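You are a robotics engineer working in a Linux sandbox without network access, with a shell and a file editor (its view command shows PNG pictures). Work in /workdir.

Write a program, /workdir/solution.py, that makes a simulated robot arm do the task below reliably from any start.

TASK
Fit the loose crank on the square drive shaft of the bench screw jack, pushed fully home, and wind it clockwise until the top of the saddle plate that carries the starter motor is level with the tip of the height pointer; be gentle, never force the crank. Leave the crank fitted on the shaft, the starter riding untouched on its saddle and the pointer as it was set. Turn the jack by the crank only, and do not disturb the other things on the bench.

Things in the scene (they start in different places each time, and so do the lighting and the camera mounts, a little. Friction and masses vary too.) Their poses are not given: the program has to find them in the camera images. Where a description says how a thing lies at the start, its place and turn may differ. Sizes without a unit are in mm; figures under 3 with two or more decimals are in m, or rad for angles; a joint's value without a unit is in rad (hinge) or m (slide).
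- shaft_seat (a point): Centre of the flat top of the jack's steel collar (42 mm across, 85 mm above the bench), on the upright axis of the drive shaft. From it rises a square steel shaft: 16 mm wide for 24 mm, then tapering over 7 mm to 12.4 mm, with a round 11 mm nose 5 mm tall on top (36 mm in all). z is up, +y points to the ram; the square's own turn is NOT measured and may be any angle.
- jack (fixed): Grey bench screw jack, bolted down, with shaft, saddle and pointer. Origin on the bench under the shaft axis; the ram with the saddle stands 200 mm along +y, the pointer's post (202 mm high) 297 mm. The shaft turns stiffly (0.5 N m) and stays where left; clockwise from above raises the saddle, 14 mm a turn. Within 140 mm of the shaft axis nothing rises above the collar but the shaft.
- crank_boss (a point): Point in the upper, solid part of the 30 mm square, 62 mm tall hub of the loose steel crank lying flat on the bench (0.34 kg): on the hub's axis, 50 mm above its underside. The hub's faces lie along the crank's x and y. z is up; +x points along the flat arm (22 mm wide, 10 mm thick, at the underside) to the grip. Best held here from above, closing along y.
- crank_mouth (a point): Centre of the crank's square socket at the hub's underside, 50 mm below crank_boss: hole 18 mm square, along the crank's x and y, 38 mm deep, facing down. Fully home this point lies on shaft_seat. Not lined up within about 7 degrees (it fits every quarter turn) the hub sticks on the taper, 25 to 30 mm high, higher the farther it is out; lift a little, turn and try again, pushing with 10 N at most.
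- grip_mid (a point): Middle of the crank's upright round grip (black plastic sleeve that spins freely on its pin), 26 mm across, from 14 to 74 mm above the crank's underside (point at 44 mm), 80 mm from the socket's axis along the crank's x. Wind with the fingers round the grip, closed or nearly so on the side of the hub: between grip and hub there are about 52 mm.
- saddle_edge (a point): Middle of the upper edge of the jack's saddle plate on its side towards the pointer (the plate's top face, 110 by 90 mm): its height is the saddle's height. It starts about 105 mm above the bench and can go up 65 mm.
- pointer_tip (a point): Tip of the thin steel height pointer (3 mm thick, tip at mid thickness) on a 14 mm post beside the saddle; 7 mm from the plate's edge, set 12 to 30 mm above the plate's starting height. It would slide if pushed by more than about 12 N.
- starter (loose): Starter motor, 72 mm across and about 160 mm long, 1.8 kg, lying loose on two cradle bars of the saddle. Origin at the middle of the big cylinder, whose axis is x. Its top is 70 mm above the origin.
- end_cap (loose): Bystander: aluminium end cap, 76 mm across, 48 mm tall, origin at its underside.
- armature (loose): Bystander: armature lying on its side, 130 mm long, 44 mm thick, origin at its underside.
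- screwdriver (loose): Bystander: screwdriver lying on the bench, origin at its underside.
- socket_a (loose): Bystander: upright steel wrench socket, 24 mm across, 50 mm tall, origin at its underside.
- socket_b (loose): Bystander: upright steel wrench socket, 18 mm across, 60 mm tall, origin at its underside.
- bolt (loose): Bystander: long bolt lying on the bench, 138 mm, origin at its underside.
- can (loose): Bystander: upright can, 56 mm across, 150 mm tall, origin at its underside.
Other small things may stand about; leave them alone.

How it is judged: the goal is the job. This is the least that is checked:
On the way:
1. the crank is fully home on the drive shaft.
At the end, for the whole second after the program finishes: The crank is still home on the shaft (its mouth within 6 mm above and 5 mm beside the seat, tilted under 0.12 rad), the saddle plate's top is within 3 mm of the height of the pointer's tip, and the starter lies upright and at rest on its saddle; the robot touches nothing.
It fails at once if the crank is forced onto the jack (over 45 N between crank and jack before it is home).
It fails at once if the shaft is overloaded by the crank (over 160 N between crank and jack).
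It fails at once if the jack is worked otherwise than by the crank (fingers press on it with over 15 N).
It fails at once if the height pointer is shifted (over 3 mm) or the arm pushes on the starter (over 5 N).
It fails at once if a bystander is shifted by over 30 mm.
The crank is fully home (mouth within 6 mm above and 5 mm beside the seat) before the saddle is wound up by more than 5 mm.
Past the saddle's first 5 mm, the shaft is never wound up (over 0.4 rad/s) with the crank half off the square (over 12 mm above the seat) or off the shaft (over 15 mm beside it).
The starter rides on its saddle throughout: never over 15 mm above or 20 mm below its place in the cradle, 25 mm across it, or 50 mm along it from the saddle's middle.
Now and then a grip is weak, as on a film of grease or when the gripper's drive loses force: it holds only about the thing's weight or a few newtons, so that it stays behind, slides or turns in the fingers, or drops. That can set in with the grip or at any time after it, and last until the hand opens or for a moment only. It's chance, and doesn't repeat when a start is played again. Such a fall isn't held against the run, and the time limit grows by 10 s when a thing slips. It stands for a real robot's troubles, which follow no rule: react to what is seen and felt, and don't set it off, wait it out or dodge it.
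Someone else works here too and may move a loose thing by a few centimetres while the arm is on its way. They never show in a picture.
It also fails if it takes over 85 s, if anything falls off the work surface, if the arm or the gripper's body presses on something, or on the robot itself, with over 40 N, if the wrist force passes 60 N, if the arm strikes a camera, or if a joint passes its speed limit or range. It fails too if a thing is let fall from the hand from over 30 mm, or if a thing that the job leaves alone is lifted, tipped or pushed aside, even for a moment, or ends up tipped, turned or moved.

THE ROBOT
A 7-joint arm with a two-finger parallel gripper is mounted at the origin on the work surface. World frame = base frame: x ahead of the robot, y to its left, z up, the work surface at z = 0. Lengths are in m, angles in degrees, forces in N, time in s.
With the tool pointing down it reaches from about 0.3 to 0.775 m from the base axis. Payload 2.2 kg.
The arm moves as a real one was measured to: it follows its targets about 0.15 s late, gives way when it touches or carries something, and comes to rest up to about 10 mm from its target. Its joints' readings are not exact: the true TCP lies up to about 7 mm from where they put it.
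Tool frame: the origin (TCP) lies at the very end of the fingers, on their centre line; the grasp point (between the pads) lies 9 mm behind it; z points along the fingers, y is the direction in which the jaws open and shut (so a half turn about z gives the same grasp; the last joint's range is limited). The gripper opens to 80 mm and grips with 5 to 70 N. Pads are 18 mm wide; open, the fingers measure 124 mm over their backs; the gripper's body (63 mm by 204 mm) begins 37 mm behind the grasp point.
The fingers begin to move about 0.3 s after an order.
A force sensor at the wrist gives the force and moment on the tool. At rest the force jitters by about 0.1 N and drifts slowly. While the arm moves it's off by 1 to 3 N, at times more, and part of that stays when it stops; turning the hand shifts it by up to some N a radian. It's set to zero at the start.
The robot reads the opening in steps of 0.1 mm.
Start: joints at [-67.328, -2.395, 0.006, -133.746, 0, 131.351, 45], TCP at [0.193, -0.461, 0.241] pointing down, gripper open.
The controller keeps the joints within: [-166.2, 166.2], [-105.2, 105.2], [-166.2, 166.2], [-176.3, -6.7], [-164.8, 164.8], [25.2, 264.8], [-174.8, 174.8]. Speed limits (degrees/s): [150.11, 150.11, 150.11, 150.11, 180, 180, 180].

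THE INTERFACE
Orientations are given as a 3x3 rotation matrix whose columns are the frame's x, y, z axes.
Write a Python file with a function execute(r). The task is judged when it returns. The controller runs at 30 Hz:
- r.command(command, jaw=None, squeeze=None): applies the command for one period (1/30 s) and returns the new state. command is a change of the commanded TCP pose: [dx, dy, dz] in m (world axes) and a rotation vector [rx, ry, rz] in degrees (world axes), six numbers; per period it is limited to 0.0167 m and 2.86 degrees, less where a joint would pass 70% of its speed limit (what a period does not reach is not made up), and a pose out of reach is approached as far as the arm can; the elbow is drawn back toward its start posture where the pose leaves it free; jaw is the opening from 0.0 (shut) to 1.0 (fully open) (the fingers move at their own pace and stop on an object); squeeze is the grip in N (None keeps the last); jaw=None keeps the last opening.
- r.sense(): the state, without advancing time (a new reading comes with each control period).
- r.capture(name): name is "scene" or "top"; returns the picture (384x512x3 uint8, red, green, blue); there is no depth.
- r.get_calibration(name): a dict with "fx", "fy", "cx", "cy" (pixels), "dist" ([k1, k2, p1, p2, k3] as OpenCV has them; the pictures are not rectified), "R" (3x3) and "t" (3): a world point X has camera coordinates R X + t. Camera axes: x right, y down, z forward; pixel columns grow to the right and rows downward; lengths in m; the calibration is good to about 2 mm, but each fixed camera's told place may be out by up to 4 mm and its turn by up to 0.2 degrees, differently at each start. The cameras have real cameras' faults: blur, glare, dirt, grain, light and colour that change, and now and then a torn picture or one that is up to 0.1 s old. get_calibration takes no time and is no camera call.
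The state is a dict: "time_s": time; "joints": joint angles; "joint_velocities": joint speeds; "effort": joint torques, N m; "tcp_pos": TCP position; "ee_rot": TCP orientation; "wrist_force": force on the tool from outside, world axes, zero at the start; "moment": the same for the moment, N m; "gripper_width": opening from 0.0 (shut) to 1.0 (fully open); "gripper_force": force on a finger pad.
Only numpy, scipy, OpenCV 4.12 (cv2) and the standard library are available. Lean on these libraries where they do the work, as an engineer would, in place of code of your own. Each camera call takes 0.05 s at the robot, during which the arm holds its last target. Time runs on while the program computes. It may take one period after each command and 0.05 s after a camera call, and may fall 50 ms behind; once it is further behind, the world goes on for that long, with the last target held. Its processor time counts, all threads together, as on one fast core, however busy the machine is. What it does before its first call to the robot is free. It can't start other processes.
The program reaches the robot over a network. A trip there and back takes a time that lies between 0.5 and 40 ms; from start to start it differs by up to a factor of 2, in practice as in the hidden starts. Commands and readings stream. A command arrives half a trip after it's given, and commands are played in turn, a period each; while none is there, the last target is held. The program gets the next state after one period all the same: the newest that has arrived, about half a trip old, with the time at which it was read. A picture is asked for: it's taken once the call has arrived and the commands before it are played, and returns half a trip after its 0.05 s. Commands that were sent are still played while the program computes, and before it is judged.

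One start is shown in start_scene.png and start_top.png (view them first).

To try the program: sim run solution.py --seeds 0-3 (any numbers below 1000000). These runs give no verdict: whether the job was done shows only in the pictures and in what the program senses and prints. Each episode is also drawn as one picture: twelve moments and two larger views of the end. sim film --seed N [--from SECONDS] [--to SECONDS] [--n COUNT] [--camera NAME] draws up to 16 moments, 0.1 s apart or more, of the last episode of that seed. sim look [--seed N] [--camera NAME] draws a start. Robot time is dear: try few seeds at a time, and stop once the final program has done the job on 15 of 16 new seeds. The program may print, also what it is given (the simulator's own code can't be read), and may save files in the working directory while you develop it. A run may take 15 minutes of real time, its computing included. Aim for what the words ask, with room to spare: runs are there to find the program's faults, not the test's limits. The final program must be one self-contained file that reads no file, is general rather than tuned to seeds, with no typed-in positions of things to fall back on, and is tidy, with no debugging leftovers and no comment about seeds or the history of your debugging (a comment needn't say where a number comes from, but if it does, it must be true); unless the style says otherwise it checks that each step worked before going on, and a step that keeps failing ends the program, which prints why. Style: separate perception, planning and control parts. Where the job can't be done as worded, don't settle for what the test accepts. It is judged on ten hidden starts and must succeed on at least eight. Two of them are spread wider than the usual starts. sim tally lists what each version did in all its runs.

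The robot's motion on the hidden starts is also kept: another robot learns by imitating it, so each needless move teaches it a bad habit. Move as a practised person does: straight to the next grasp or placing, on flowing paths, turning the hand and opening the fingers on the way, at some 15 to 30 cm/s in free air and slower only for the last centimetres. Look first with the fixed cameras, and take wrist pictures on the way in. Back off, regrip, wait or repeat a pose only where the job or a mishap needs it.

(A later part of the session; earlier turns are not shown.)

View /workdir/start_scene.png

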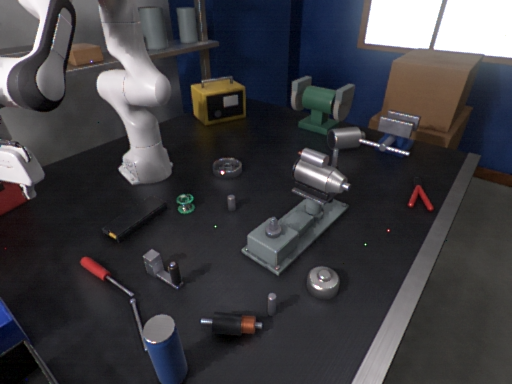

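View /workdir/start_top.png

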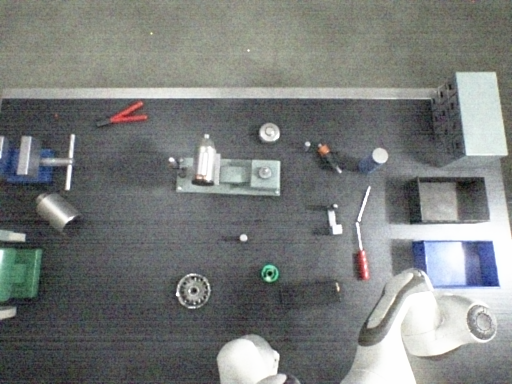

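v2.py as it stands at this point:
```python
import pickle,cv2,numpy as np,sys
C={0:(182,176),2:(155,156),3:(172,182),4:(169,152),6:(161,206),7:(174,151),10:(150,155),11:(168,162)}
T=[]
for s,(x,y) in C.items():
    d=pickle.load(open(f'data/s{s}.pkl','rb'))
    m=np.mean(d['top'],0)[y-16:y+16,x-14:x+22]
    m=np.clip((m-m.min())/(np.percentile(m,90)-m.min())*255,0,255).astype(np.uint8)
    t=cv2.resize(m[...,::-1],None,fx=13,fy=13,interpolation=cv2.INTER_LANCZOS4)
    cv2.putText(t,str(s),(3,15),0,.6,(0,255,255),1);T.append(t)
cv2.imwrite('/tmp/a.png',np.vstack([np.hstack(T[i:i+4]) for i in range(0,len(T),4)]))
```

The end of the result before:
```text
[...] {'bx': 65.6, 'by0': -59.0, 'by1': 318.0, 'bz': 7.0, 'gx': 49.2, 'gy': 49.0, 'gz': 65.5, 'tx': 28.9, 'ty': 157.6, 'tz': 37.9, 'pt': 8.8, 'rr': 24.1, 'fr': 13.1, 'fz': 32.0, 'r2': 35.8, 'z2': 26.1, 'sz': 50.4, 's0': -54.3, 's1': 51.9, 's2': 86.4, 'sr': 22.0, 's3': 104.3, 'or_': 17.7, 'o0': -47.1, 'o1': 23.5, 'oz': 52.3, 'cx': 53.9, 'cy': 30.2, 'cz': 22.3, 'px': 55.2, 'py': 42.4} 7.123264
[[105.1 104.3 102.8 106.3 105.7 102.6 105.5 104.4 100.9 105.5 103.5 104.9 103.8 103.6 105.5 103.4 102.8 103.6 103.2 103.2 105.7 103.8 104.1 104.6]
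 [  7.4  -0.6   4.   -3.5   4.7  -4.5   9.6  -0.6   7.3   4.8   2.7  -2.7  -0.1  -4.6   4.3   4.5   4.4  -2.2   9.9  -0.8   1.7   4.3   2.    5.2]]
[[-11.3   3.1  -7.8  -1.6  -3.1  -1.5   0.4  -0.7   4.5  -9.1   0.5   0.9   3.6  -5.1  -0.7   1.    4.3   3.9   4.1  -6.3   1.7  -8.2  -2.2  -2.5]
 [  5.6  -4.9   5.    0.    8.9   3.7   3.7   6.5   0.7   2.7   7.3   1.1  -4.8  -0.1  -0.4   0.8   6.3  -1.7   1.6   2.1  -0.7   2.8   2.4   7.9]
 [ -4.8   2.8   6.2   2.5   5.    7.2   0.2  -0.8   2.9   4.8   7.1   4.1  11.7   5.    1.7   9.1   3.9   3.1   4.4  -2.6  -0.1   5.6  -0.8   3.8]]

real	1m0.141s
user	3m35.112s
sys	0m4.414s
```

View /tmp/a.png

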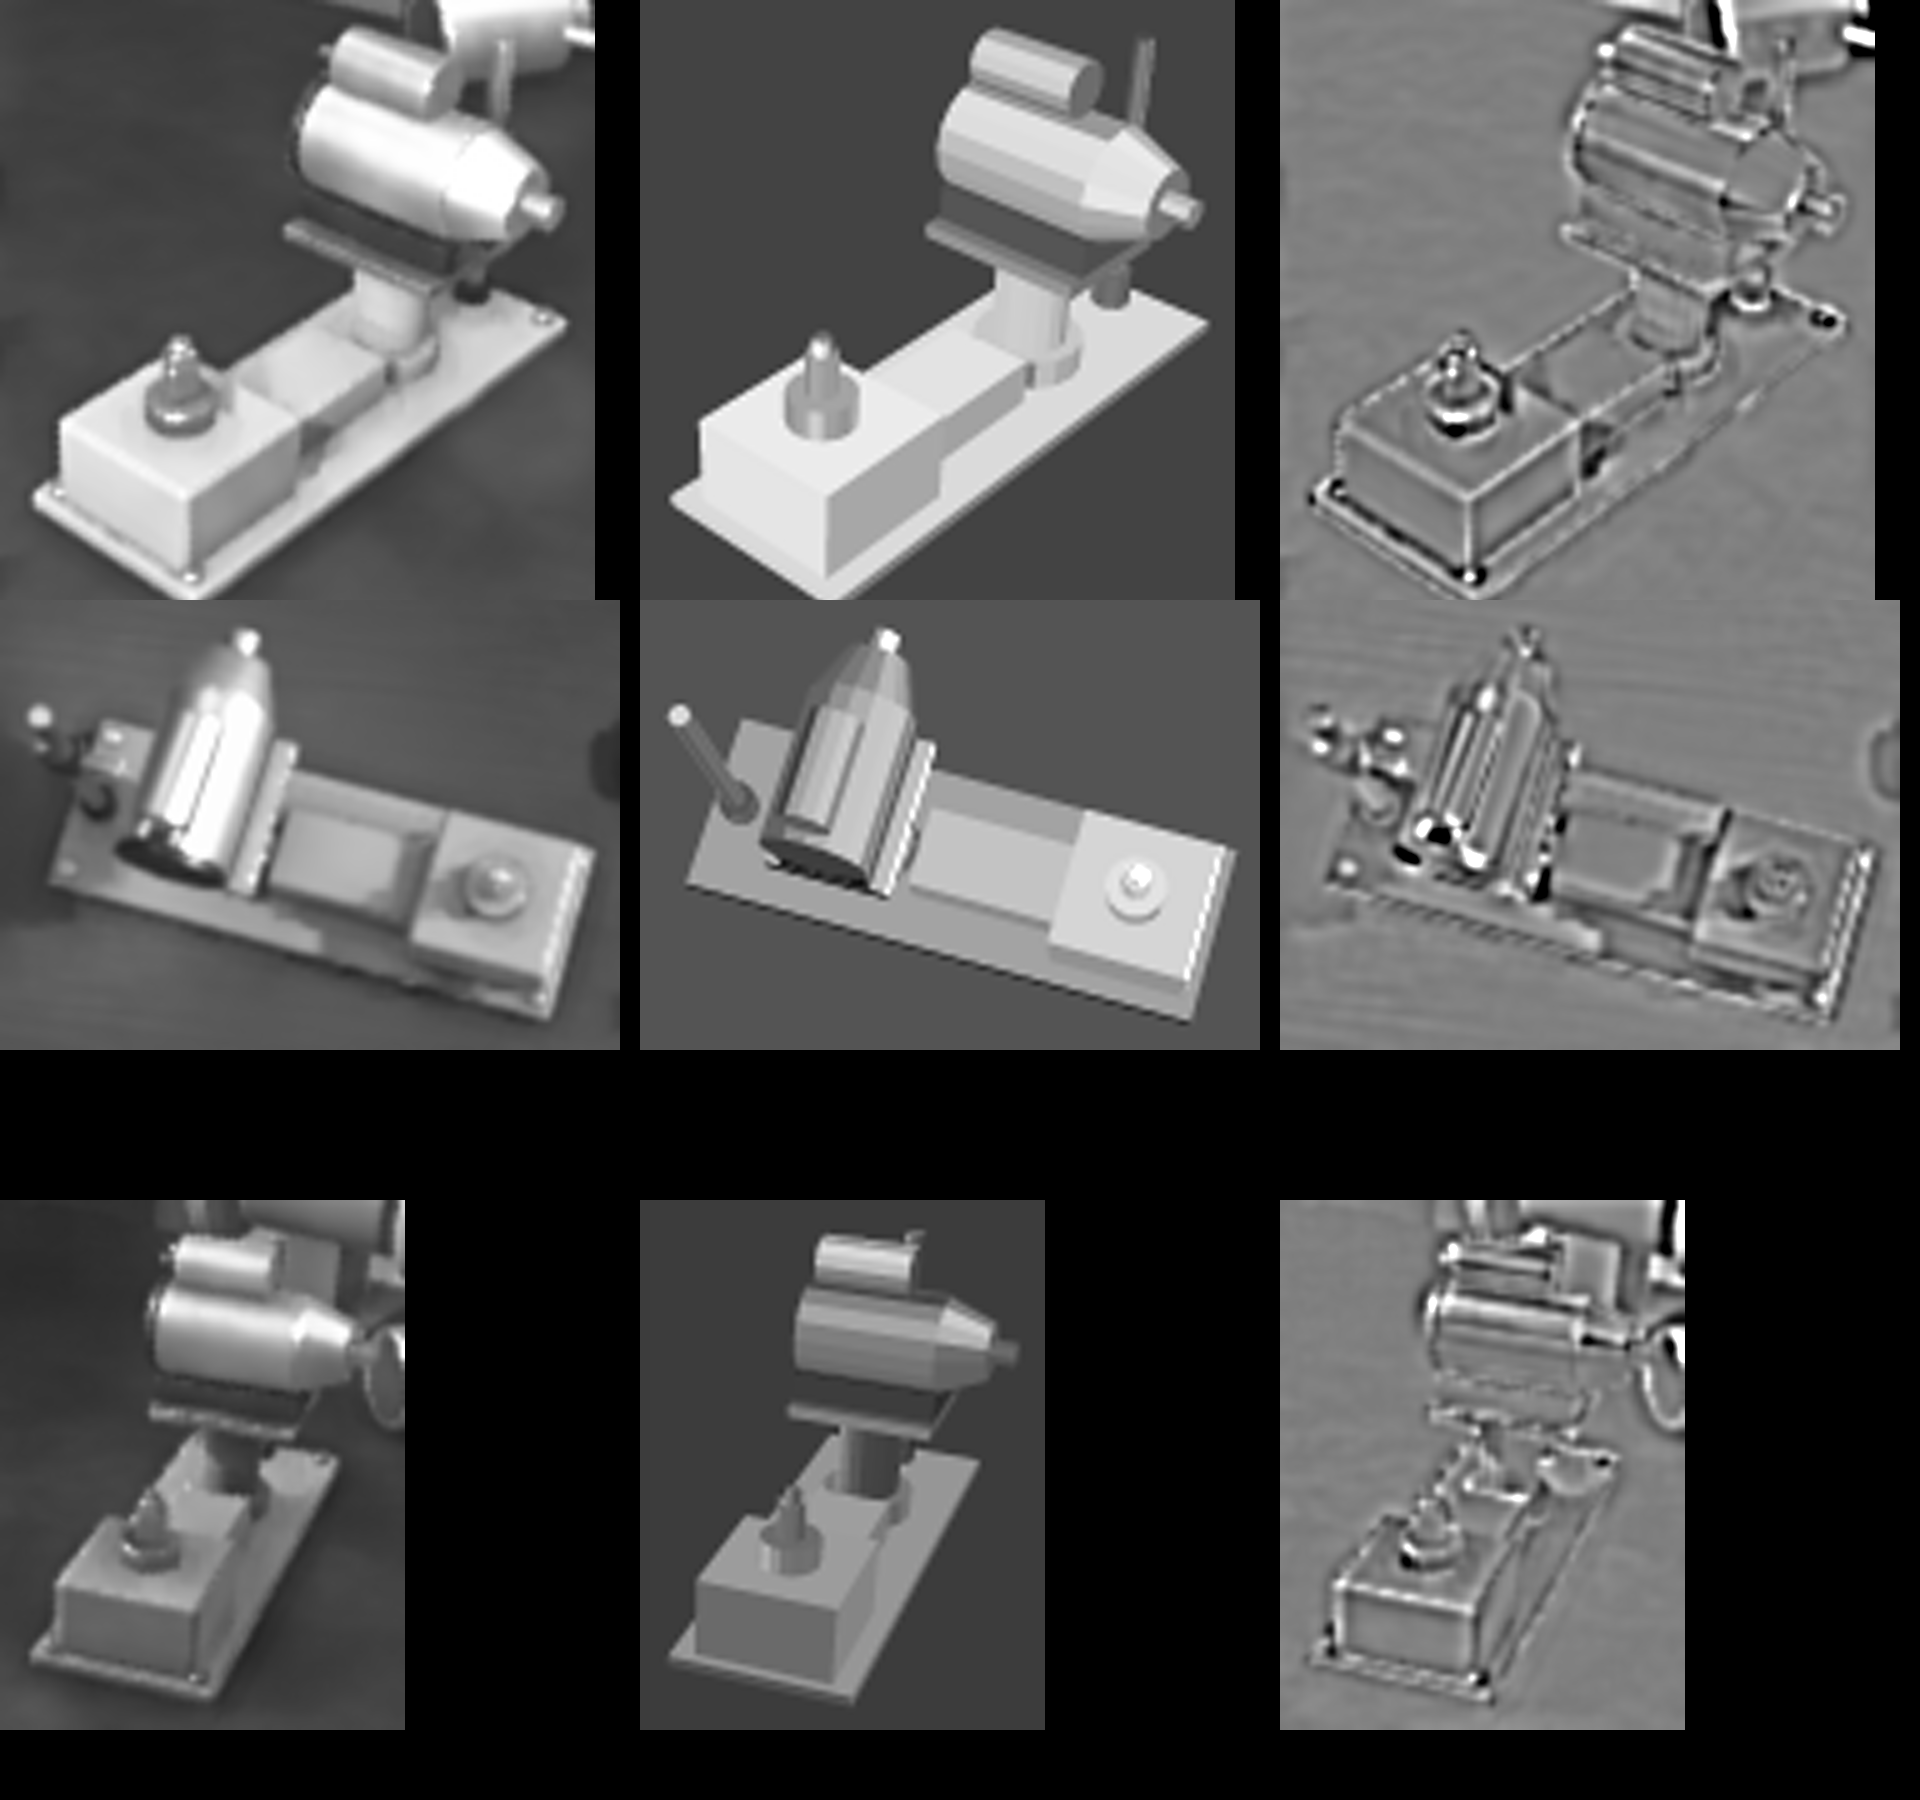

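```bash
cd /workdir; cat > dev/plot.py <<'E'
import cv2,numpy as np
COL=[(0,0,220),(0,160,0),(220,0,0),(0,0,0),(0,160,200),(200,0,200),(150,150,0)]
def plot(t,panels,out,W=1800,H=230):
    ims=[]
    for name,Y in panels:
        Y=np.array(Y,float).reshape(len(t),-1);im=np.full((H,W,3),255,np.uint8);lo,hi=Y.min(),Y.max()+1e-9
        fx=lambda x:70+(x-t[0])/(t[-1]-t[0])*(W-80);fy=lambda y:H-20-(y-lo)/(hi-lo)*(H-30)
        def ticks(a,b,n):
            s=10**np.floor(np.log10((b-a)/n));s*=[k for k in(1,2,5,10) if (b-a)/(s*k)<=n][0];return np.arange(np.ceil(a/s)*s,b,s)
        for v in ticks(lo,hi,8):cv2.line(im,(70,int(fy(v))),(W,int(fy(v))),(220,)*3);cv2.putText(im,'%.4g'%round(v,6),(2,int(fy(v))+4),0,.45,(0,0,0))
        for v in ticks(t[0],t[-1],30):cv2.line(im,(int(fx(v)),0),(int(fx(v)),H-20),(220,)*3);cv2.putText(im,'%.4g'%v,(int(fx(v))-8,H-4),0,.45,(0,0,0))
        for k in range(Y.shape[1]):cv2.polylines(im,[np.c_[fx(t),fy(Y[:,k])].astype(np.int32)],False,COL[k],1,cv2.LINE_AA)
        cv2.putText(im,name,(80,16),0,.6,(0,0,0),2);ims.append(im)
    cv2.imwrite(out,np.vstack(ims))
E
cat > e1.py <<'E'
import numpy as np,pickle
from scipy.spatial.transform import Rotation as Ro
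def execute(r):
    s=r.sense();P=s['tcp_pos'].copy();R=s['ee_rot'].copy();log=[]
    def step(p,Q,jaw=None):
        nonlocal P,R,s
        s=r.command(np.r_[p-P,Ro.from_matrix(Q@R.T).as_rotvec(degrees=True)],jaw);P=p.copy();R=Q;log.append(dict(s,cp=P,cR=R))
    def move(p,Q,T,jaw=None):
        p0,R0=P,R;v=Ro.from_matrix(Q@R.T).as_rotvec();n=int(T*30)
        for u in np.arange(1,n+1)/n:
            u=u**3*(10-15*u+6*u*u);step(p0+u*(np.array(p)-p0),Ro.from_rotvec(v*u).as_matrix()@R0,jaw)
    D=lambda a:Ro.from_euler('z',a,degrees=True).as_matrix()@np.diag([1.,-1,-1])
    move([.488,-.098,.17],D(-107),3,0);move(P,R,1)
    for d in([.01,0,0],[-.01,0,0],[0,.01,0],[0,-.01,0]):move(P+d,R,1)
    move(P,D(-70),1);move(P,D(-107),1)
    move([.46,-.18,.03],R,2);move(P,R,.5);f0=s['wrist_force'].copy()
    for i in range(200):
        step(P-[0,0,.01/30],R)
        if s['wrist_force'][2]-f0[2]>8:break
    move(P,R,.7);move(P+[0,0,.015],R,1.5);move(P+[0,0,.17],R,1.5)
    c=P-[0,.08,0]
    for u in np.arange(1,121)/120:
        a=2*np.pi*(3*u*u-2*u**3);step(c+[.08*np.sin(a),.08*np.cos(a),0],R)
    move(P,R,.7)
    pickle.dump(log,open('/workdir/data/e1.log','wb'))
E
sim run e1.py --seeds 0; cd dev; cat > p1.py <<'E'
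from plot import *;import pickle,sys
from scipy.spatial.transform import Rotation as Ro
L=pickle.load(open('../data/e1.log','rb'));g=lambda k:np.array([x[k] for x in L]);t=g('time_s')
i=np.maximum(np.arange(len(t))-4,0)
plot(t,[('pos',g('tcp_pos')*1e3),('err delayed',(g('tcp_pos')-g('cp')[i])*1e3),('roterr',Ro.from_matrix(g('ee_rot')@g('cR')[i].transpose(0,2,1)).as_rotvec(degrees=True)),('F',g('wrist_force')),('M',g('moment')),('w',g('gripper_width'))],'/tmp/a.png')
E
python3 p1.py
```

View /tmp/a.png

```text
seed 0: ran (26.22 s)
  peaks (forces smoothed over 0.04 s; joint_speed as a share of its limit): {'wrist_N': 10.35, 'joint_speed': 0.35}
seed 0 drawn, picture: /workdir/pics/film_28_0.png
1 run
```

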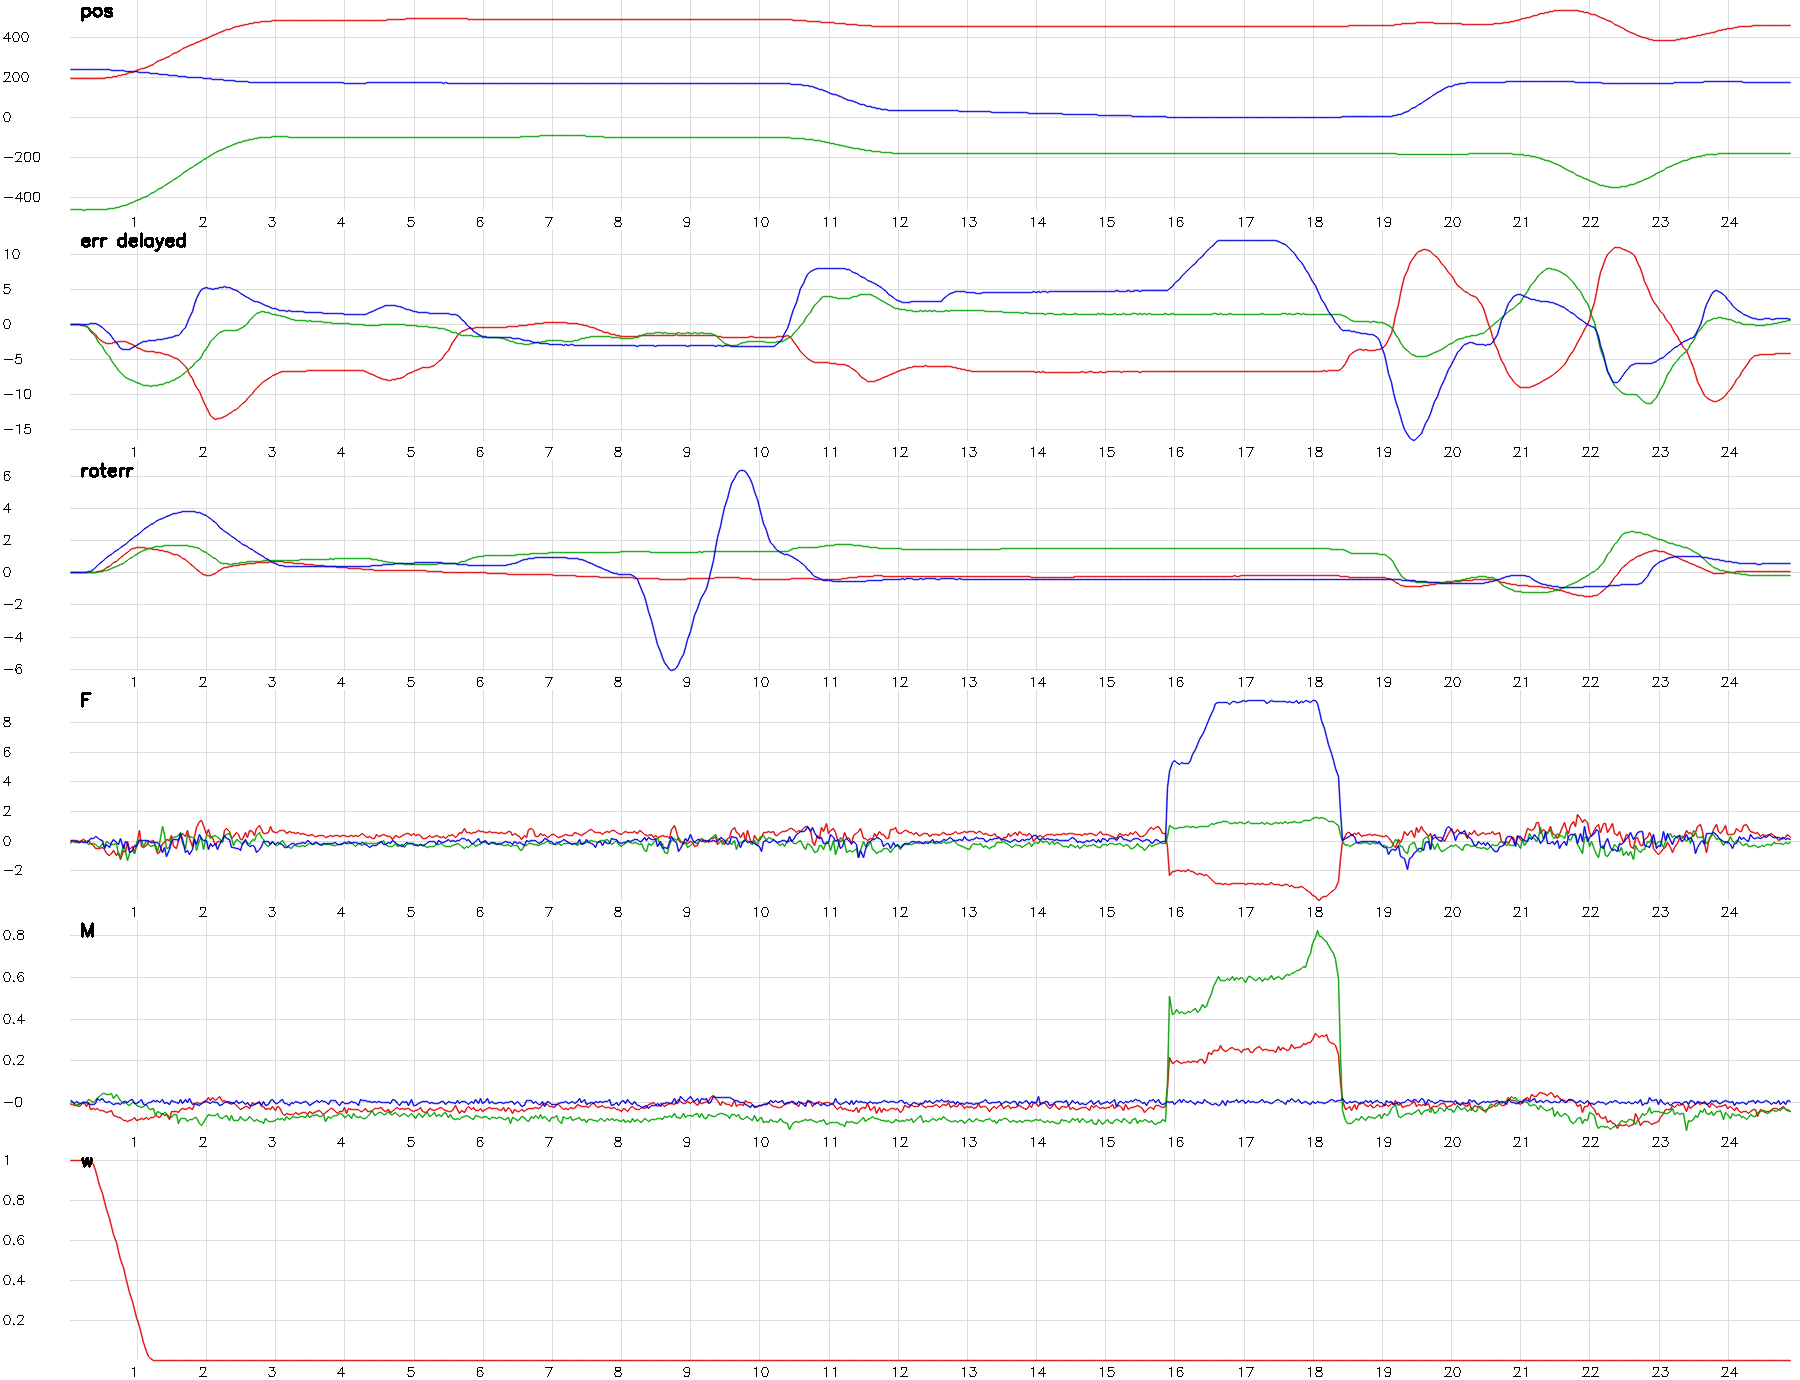

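View /workdir/pics/film_28_0.png

```bash
cd /workdir/dev; cat > kin.py <<'E'
import numpy as np
from scipy.spatial.transform import Rotation as Ro
DH=[(0,.333,0),(0,0,-1),(0,.316,1),(.0825,0,1),(-.0825,.384,-1),(0,0,1),(.088,0,1)]
def fk(q,L=.2104):
    T=np.eye(4);F=[]
    for (a,d,al),t in zip(DH,q):
        ca,sa=np.cos(al*np.pi/2),np.sin(al*np.pi/2);c,s=np.cos(t),np.sin(t)
        T=T@np.array([[c,-s,0,a],[s*ca,c*ca,-sa,-d*sa],[s*sa,c*sa,ca,d*ca],[0,0,0,1]]);F.append(T)
    p=T[:3,3]+L*T[:3,2];R=T[:3,:3]@Ro.from_euler('z',-np.pi/4).as_matrix()
    J=np.array([np.r_[np.cross(f[:3,2],p-f[:3,3]),f[:3,2]] for f in F]).T
    return p,R,J
Q0=np.radians([-67.328,-2.395,.006,-133.746,0,131.351,45])
E
python3 - <<'E'
from kin import *;from plot import *;import pickle
np.set_printoptions(precision=4,suppress=True,linewidth=160)
L=pickle.load(open('../data/e1.log','rb'));g=lambda k:np.array([x[k] for x in L]);t=g('time_s');q=np.radians(g('joints'))
for i in(0,100,500):p,R,J=fk(q[i]);print(R.T@(L[i]['tcp_pos']-p),Ro.from_matrix(R.T@L[i]['ee_rot']).as_rotvec())
E=[]
for i in range(len(t)):
    p,R,J=fk(q[i]);e=np.r_[L[i]['cp']-L[i]['tcp_pos'],Ro.from_matrix(L[i]['cR']@L[i]['ee_rot'].T).as_rotvec()];E.append(np.degrees(np.linalg.pinv(J)@e))
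E=np.array(E);V=np.gradient(np.degrees(q),t,axis=0)
for j in range(7):
    m=np.abs(V[:,j])>1.5;A=np.c_[V[m,j],np.sign(V[m,j]),np.ones(m.sum())];x=np.linalg.lstsq(A,E[m,j])[0];print(j,x,np.std(A@x-E[m,j]))
plot(t,[(str(j+1),np.c_[E[:,j]-.16*V[:,j],np.clip(V[:,j]/5,-1,1)]) for j in range(7)],'/tmp/a.png',H=190)
m=(t>15.7)&(t<16.7);print(np.c_[t[m],g('tcp_pos')[m]*1e3,g('wrist_force')[m],g('moment')[m]])
m=(t>13)&(t<15.7);print(np.c_[g('wrist_force'),g('moment')][m].std(0),np.corrcoef(np.c_[g('wrist_force'),g('moment')][m].T));print(np.degrees(q[-1]))
E
```

View /tmp/a.png

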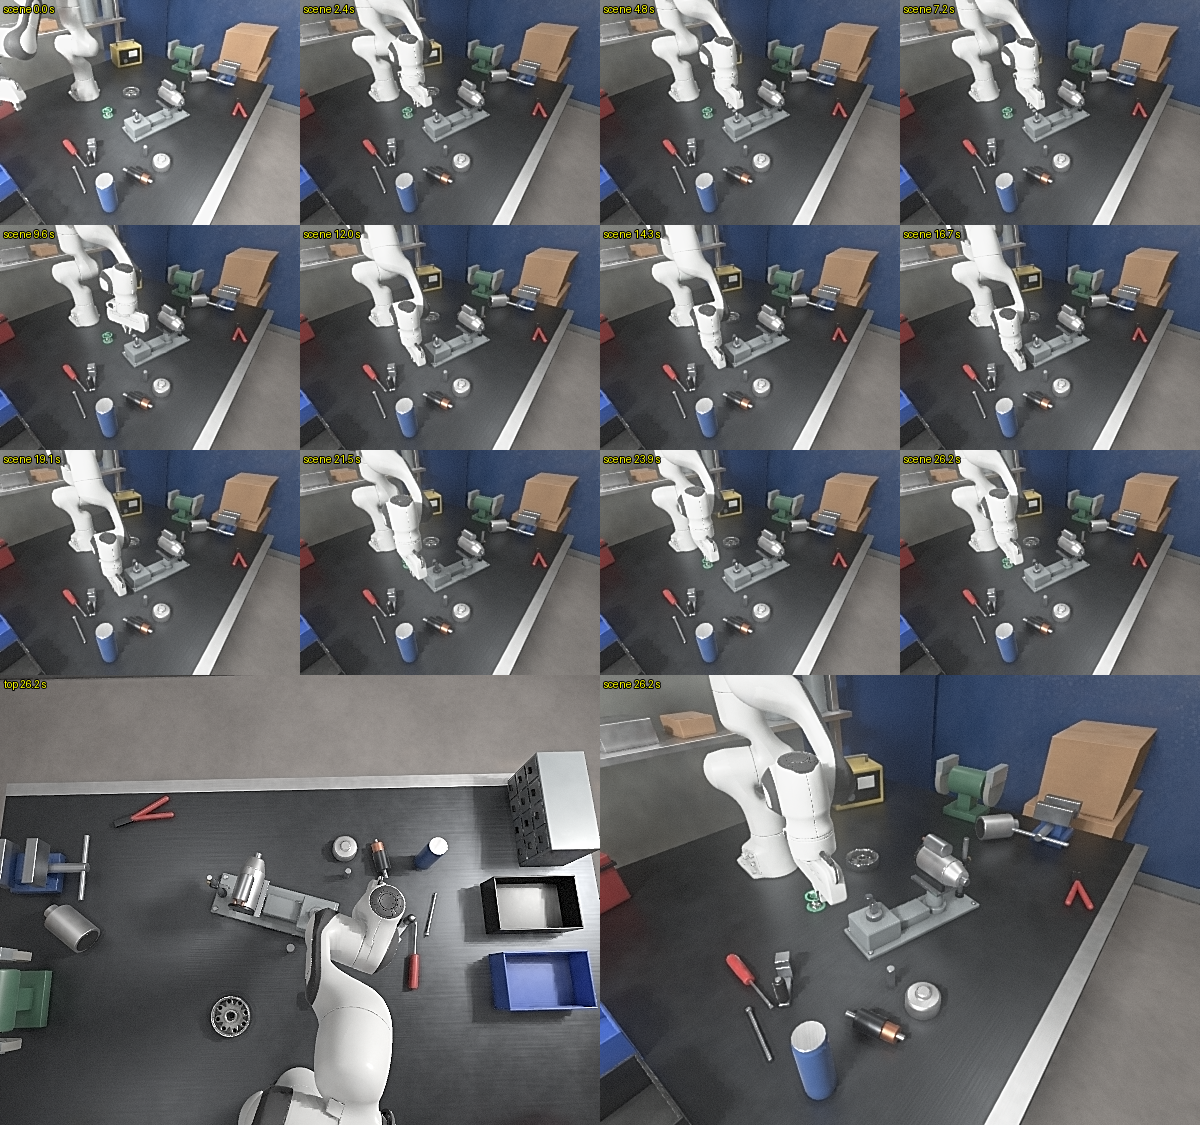

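```text
[ 0.     -0.      0.0088] [0. 0. 0.]
[-0.      0.      0.0088] [-0. -0.  0.]
[-0.      0.      0.0088] [ 0. -0.  0.]
0 [ 0.1136  0.3433 -0.4559] 0.39027227049387
1 [ 0.1715  1.4409 -0.3047] 0.7731023273603727
2 [ 0.154  -0.0205  0.4876] 0.3177070973233215
3 [ 0.2311  0.745  -0.2334] 0.9183905786006445
4 [0.1647 1.3691 0.0081] 0.12783942622176284
5 [0.1538 1.8001 0.4287] 0.7925110786792419
6 [ 0.1912  1.145  -0.37  ] 1.1667456620875252
[[  15.725   453.3079 -178.4964    3.845     0.8908   -0.2164    0.1181   -0.0135   -0.1065   -0.0019]
 [  15.7583  453.2959 -178.535     3.5112    0.9473   -0.167     0.038    -0.0153   -0.0968    0.015 ]
 [  15.7917  453.3013 -178.4983    3.1707    0.8018   -0.0911   -0.1027   -0.0194   -0.0962   -0.0037]
 [  15.825   453.3178 -178.5185    2.8652    0.5343   -0.179    -0.0312   -0.022    -0.0802   -0.0082]
 [  15.8583  453.2999 -178.4724    2.5009    0.4782   -0.1635   -0.0316   -0.017    -0.0903   -0.0039]
 [  15.8917  453.3078 -178.5073    2.1873   -0.4616    0.2701    3.5937    0.072     0.0954    0.0061]
 [  15.925   453.3506 -178.5087    2.1553   -2.3304    1.0276    4.7195    0.2165    0.5077   -0.0001]
 [  15.9583  453.369  -178.4767    2.1654   -2.0492    0.89      5.3136    0.1851    0.4215    0.0027]
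 [  15.9917  453.3568 -178.5114    2.1489   -2.0706    0.8745    5.4133    0.1929    0.4269   -0.008 ]
 [  16.025   453.3493 -178.4999    2.1474   -1.996     0.83      5.3289    0.202     0.4468    0.002 ]
 [  16.0583  453.373  -178.4942    2.1376   -1.9778    0.8791    5.1949    0.1923    0.4286    0.0122]
 [  16.0917  453.335  -178.505     2.1206   -2.0638    0.8982    5.3231    0.1874    0.4367   -0.0005]
 [  16.125   453.3542 -178.4861    2.1333   -1.975     0.9249    5.2335    0.1938    0.4286    0.0139]
 [  16.1583  453.3633 -178.513     2.1557   -2.0252    0.9937    5.2081    0.1932    0.4268    0.005 ]
 [  16.1917  453.3555 -178.5198    2.1457   -1.9424    0.9566    5.2617    0.1953    0.4347   -0.0011]
 [  16.225   453.3553 -178.5482    2.1416   -2.034     0.9369    5.4182    0.1927    0.4341    0.0108]
 [  16.2583  453.3438 -178.497     2.1062   -2.0669    0.9826    5.8463    0.1972    0.4401   -0.0002]
 [  16.2917  453.3231 -178.5218    2.1108   -2.1918    0.928     6.1731    0.1991    0.4498   -0.0096]
 [  16.325   453.3514 -178.4996    2.1149   -2.2313    0.9211    6.5229    0.1914    0.43      0.0065]
 [  16.3583  453.3108 -178.4874    2.0726   -2.1841    0.997     6.8569    0.2077    0.4433   -0.0013]
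 [  16.3917  453.3406 -178.4822    2.1006   -2.2931    0.9565    7.1844    0.2046    0.4716   -0.0037]
 [  16.425   453.3345 -178.4916    2.0925   -2.2956    1.0107    7.4445    0.1874    0.4565    0.0156]
 [  16.4583  453.3241 -178.5379    2.0925   -2.2935    0.9466    7.7705    0.2015    0.4616    0.005 ]
 [  16.4917  453.3398 -178.5166    2.0705   -2.4272    1.0091    8.1438    0.242     0.4908    0.0002]
 [  16.525   453.3394 -178.4858    2.0775   -2.6072    1.1936    8.6181    0.2282    0.5242   -0.0083]
 [  16.5583  453.2963 -178.4648    2.0052   -2.7571    1.1348    8.8906    0.2485    0.5559   -0.0104]
 [  16.5917  453.3212 -178.4603    2.0332   -2.9018    1.1688    9.2792    0.2486    0.5769   -0.007 ]
 [  16.625   453.3073 -178.5123    2.026    -2.8989    1.2592    9.3662    0.2509    0.603    -0.0142]
 [  16.6583  453.2715 -178.4741    2.0053   -2.8519    1.2236    9.3649    0.2716    0.5869   -0.0075]
 [  16.6917  453.2714 -178.505     2.0112   -2.9355    1.3338    9.3232    0.2564    0.586     0.0117]]
[0.1501 0.1388 0.1087 0.0092 0.0076 0.008 ] [[ 1.     -0.2453 -0.3373 -0.2294 -0.0951  0.1097]
 [-0.2453  1.      0.3876  0.51   -0.067   0.0365]
 [-0.3373  0.3876  1.      0.2987  0.0713  0.0636]
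 [-0.2294  0.51    0.2987  1.     -0.065   0.0427]
 [-0.0951 -0.067   0.0713 -0.065   1.      0.1169]
 [ 0.1097  0.0365  0.0636  0.0427  0.1169  1.    ]]
[ -25.557     2.906     4.0292 -138.6775   -0.0844  141.6634  129.9349]
```

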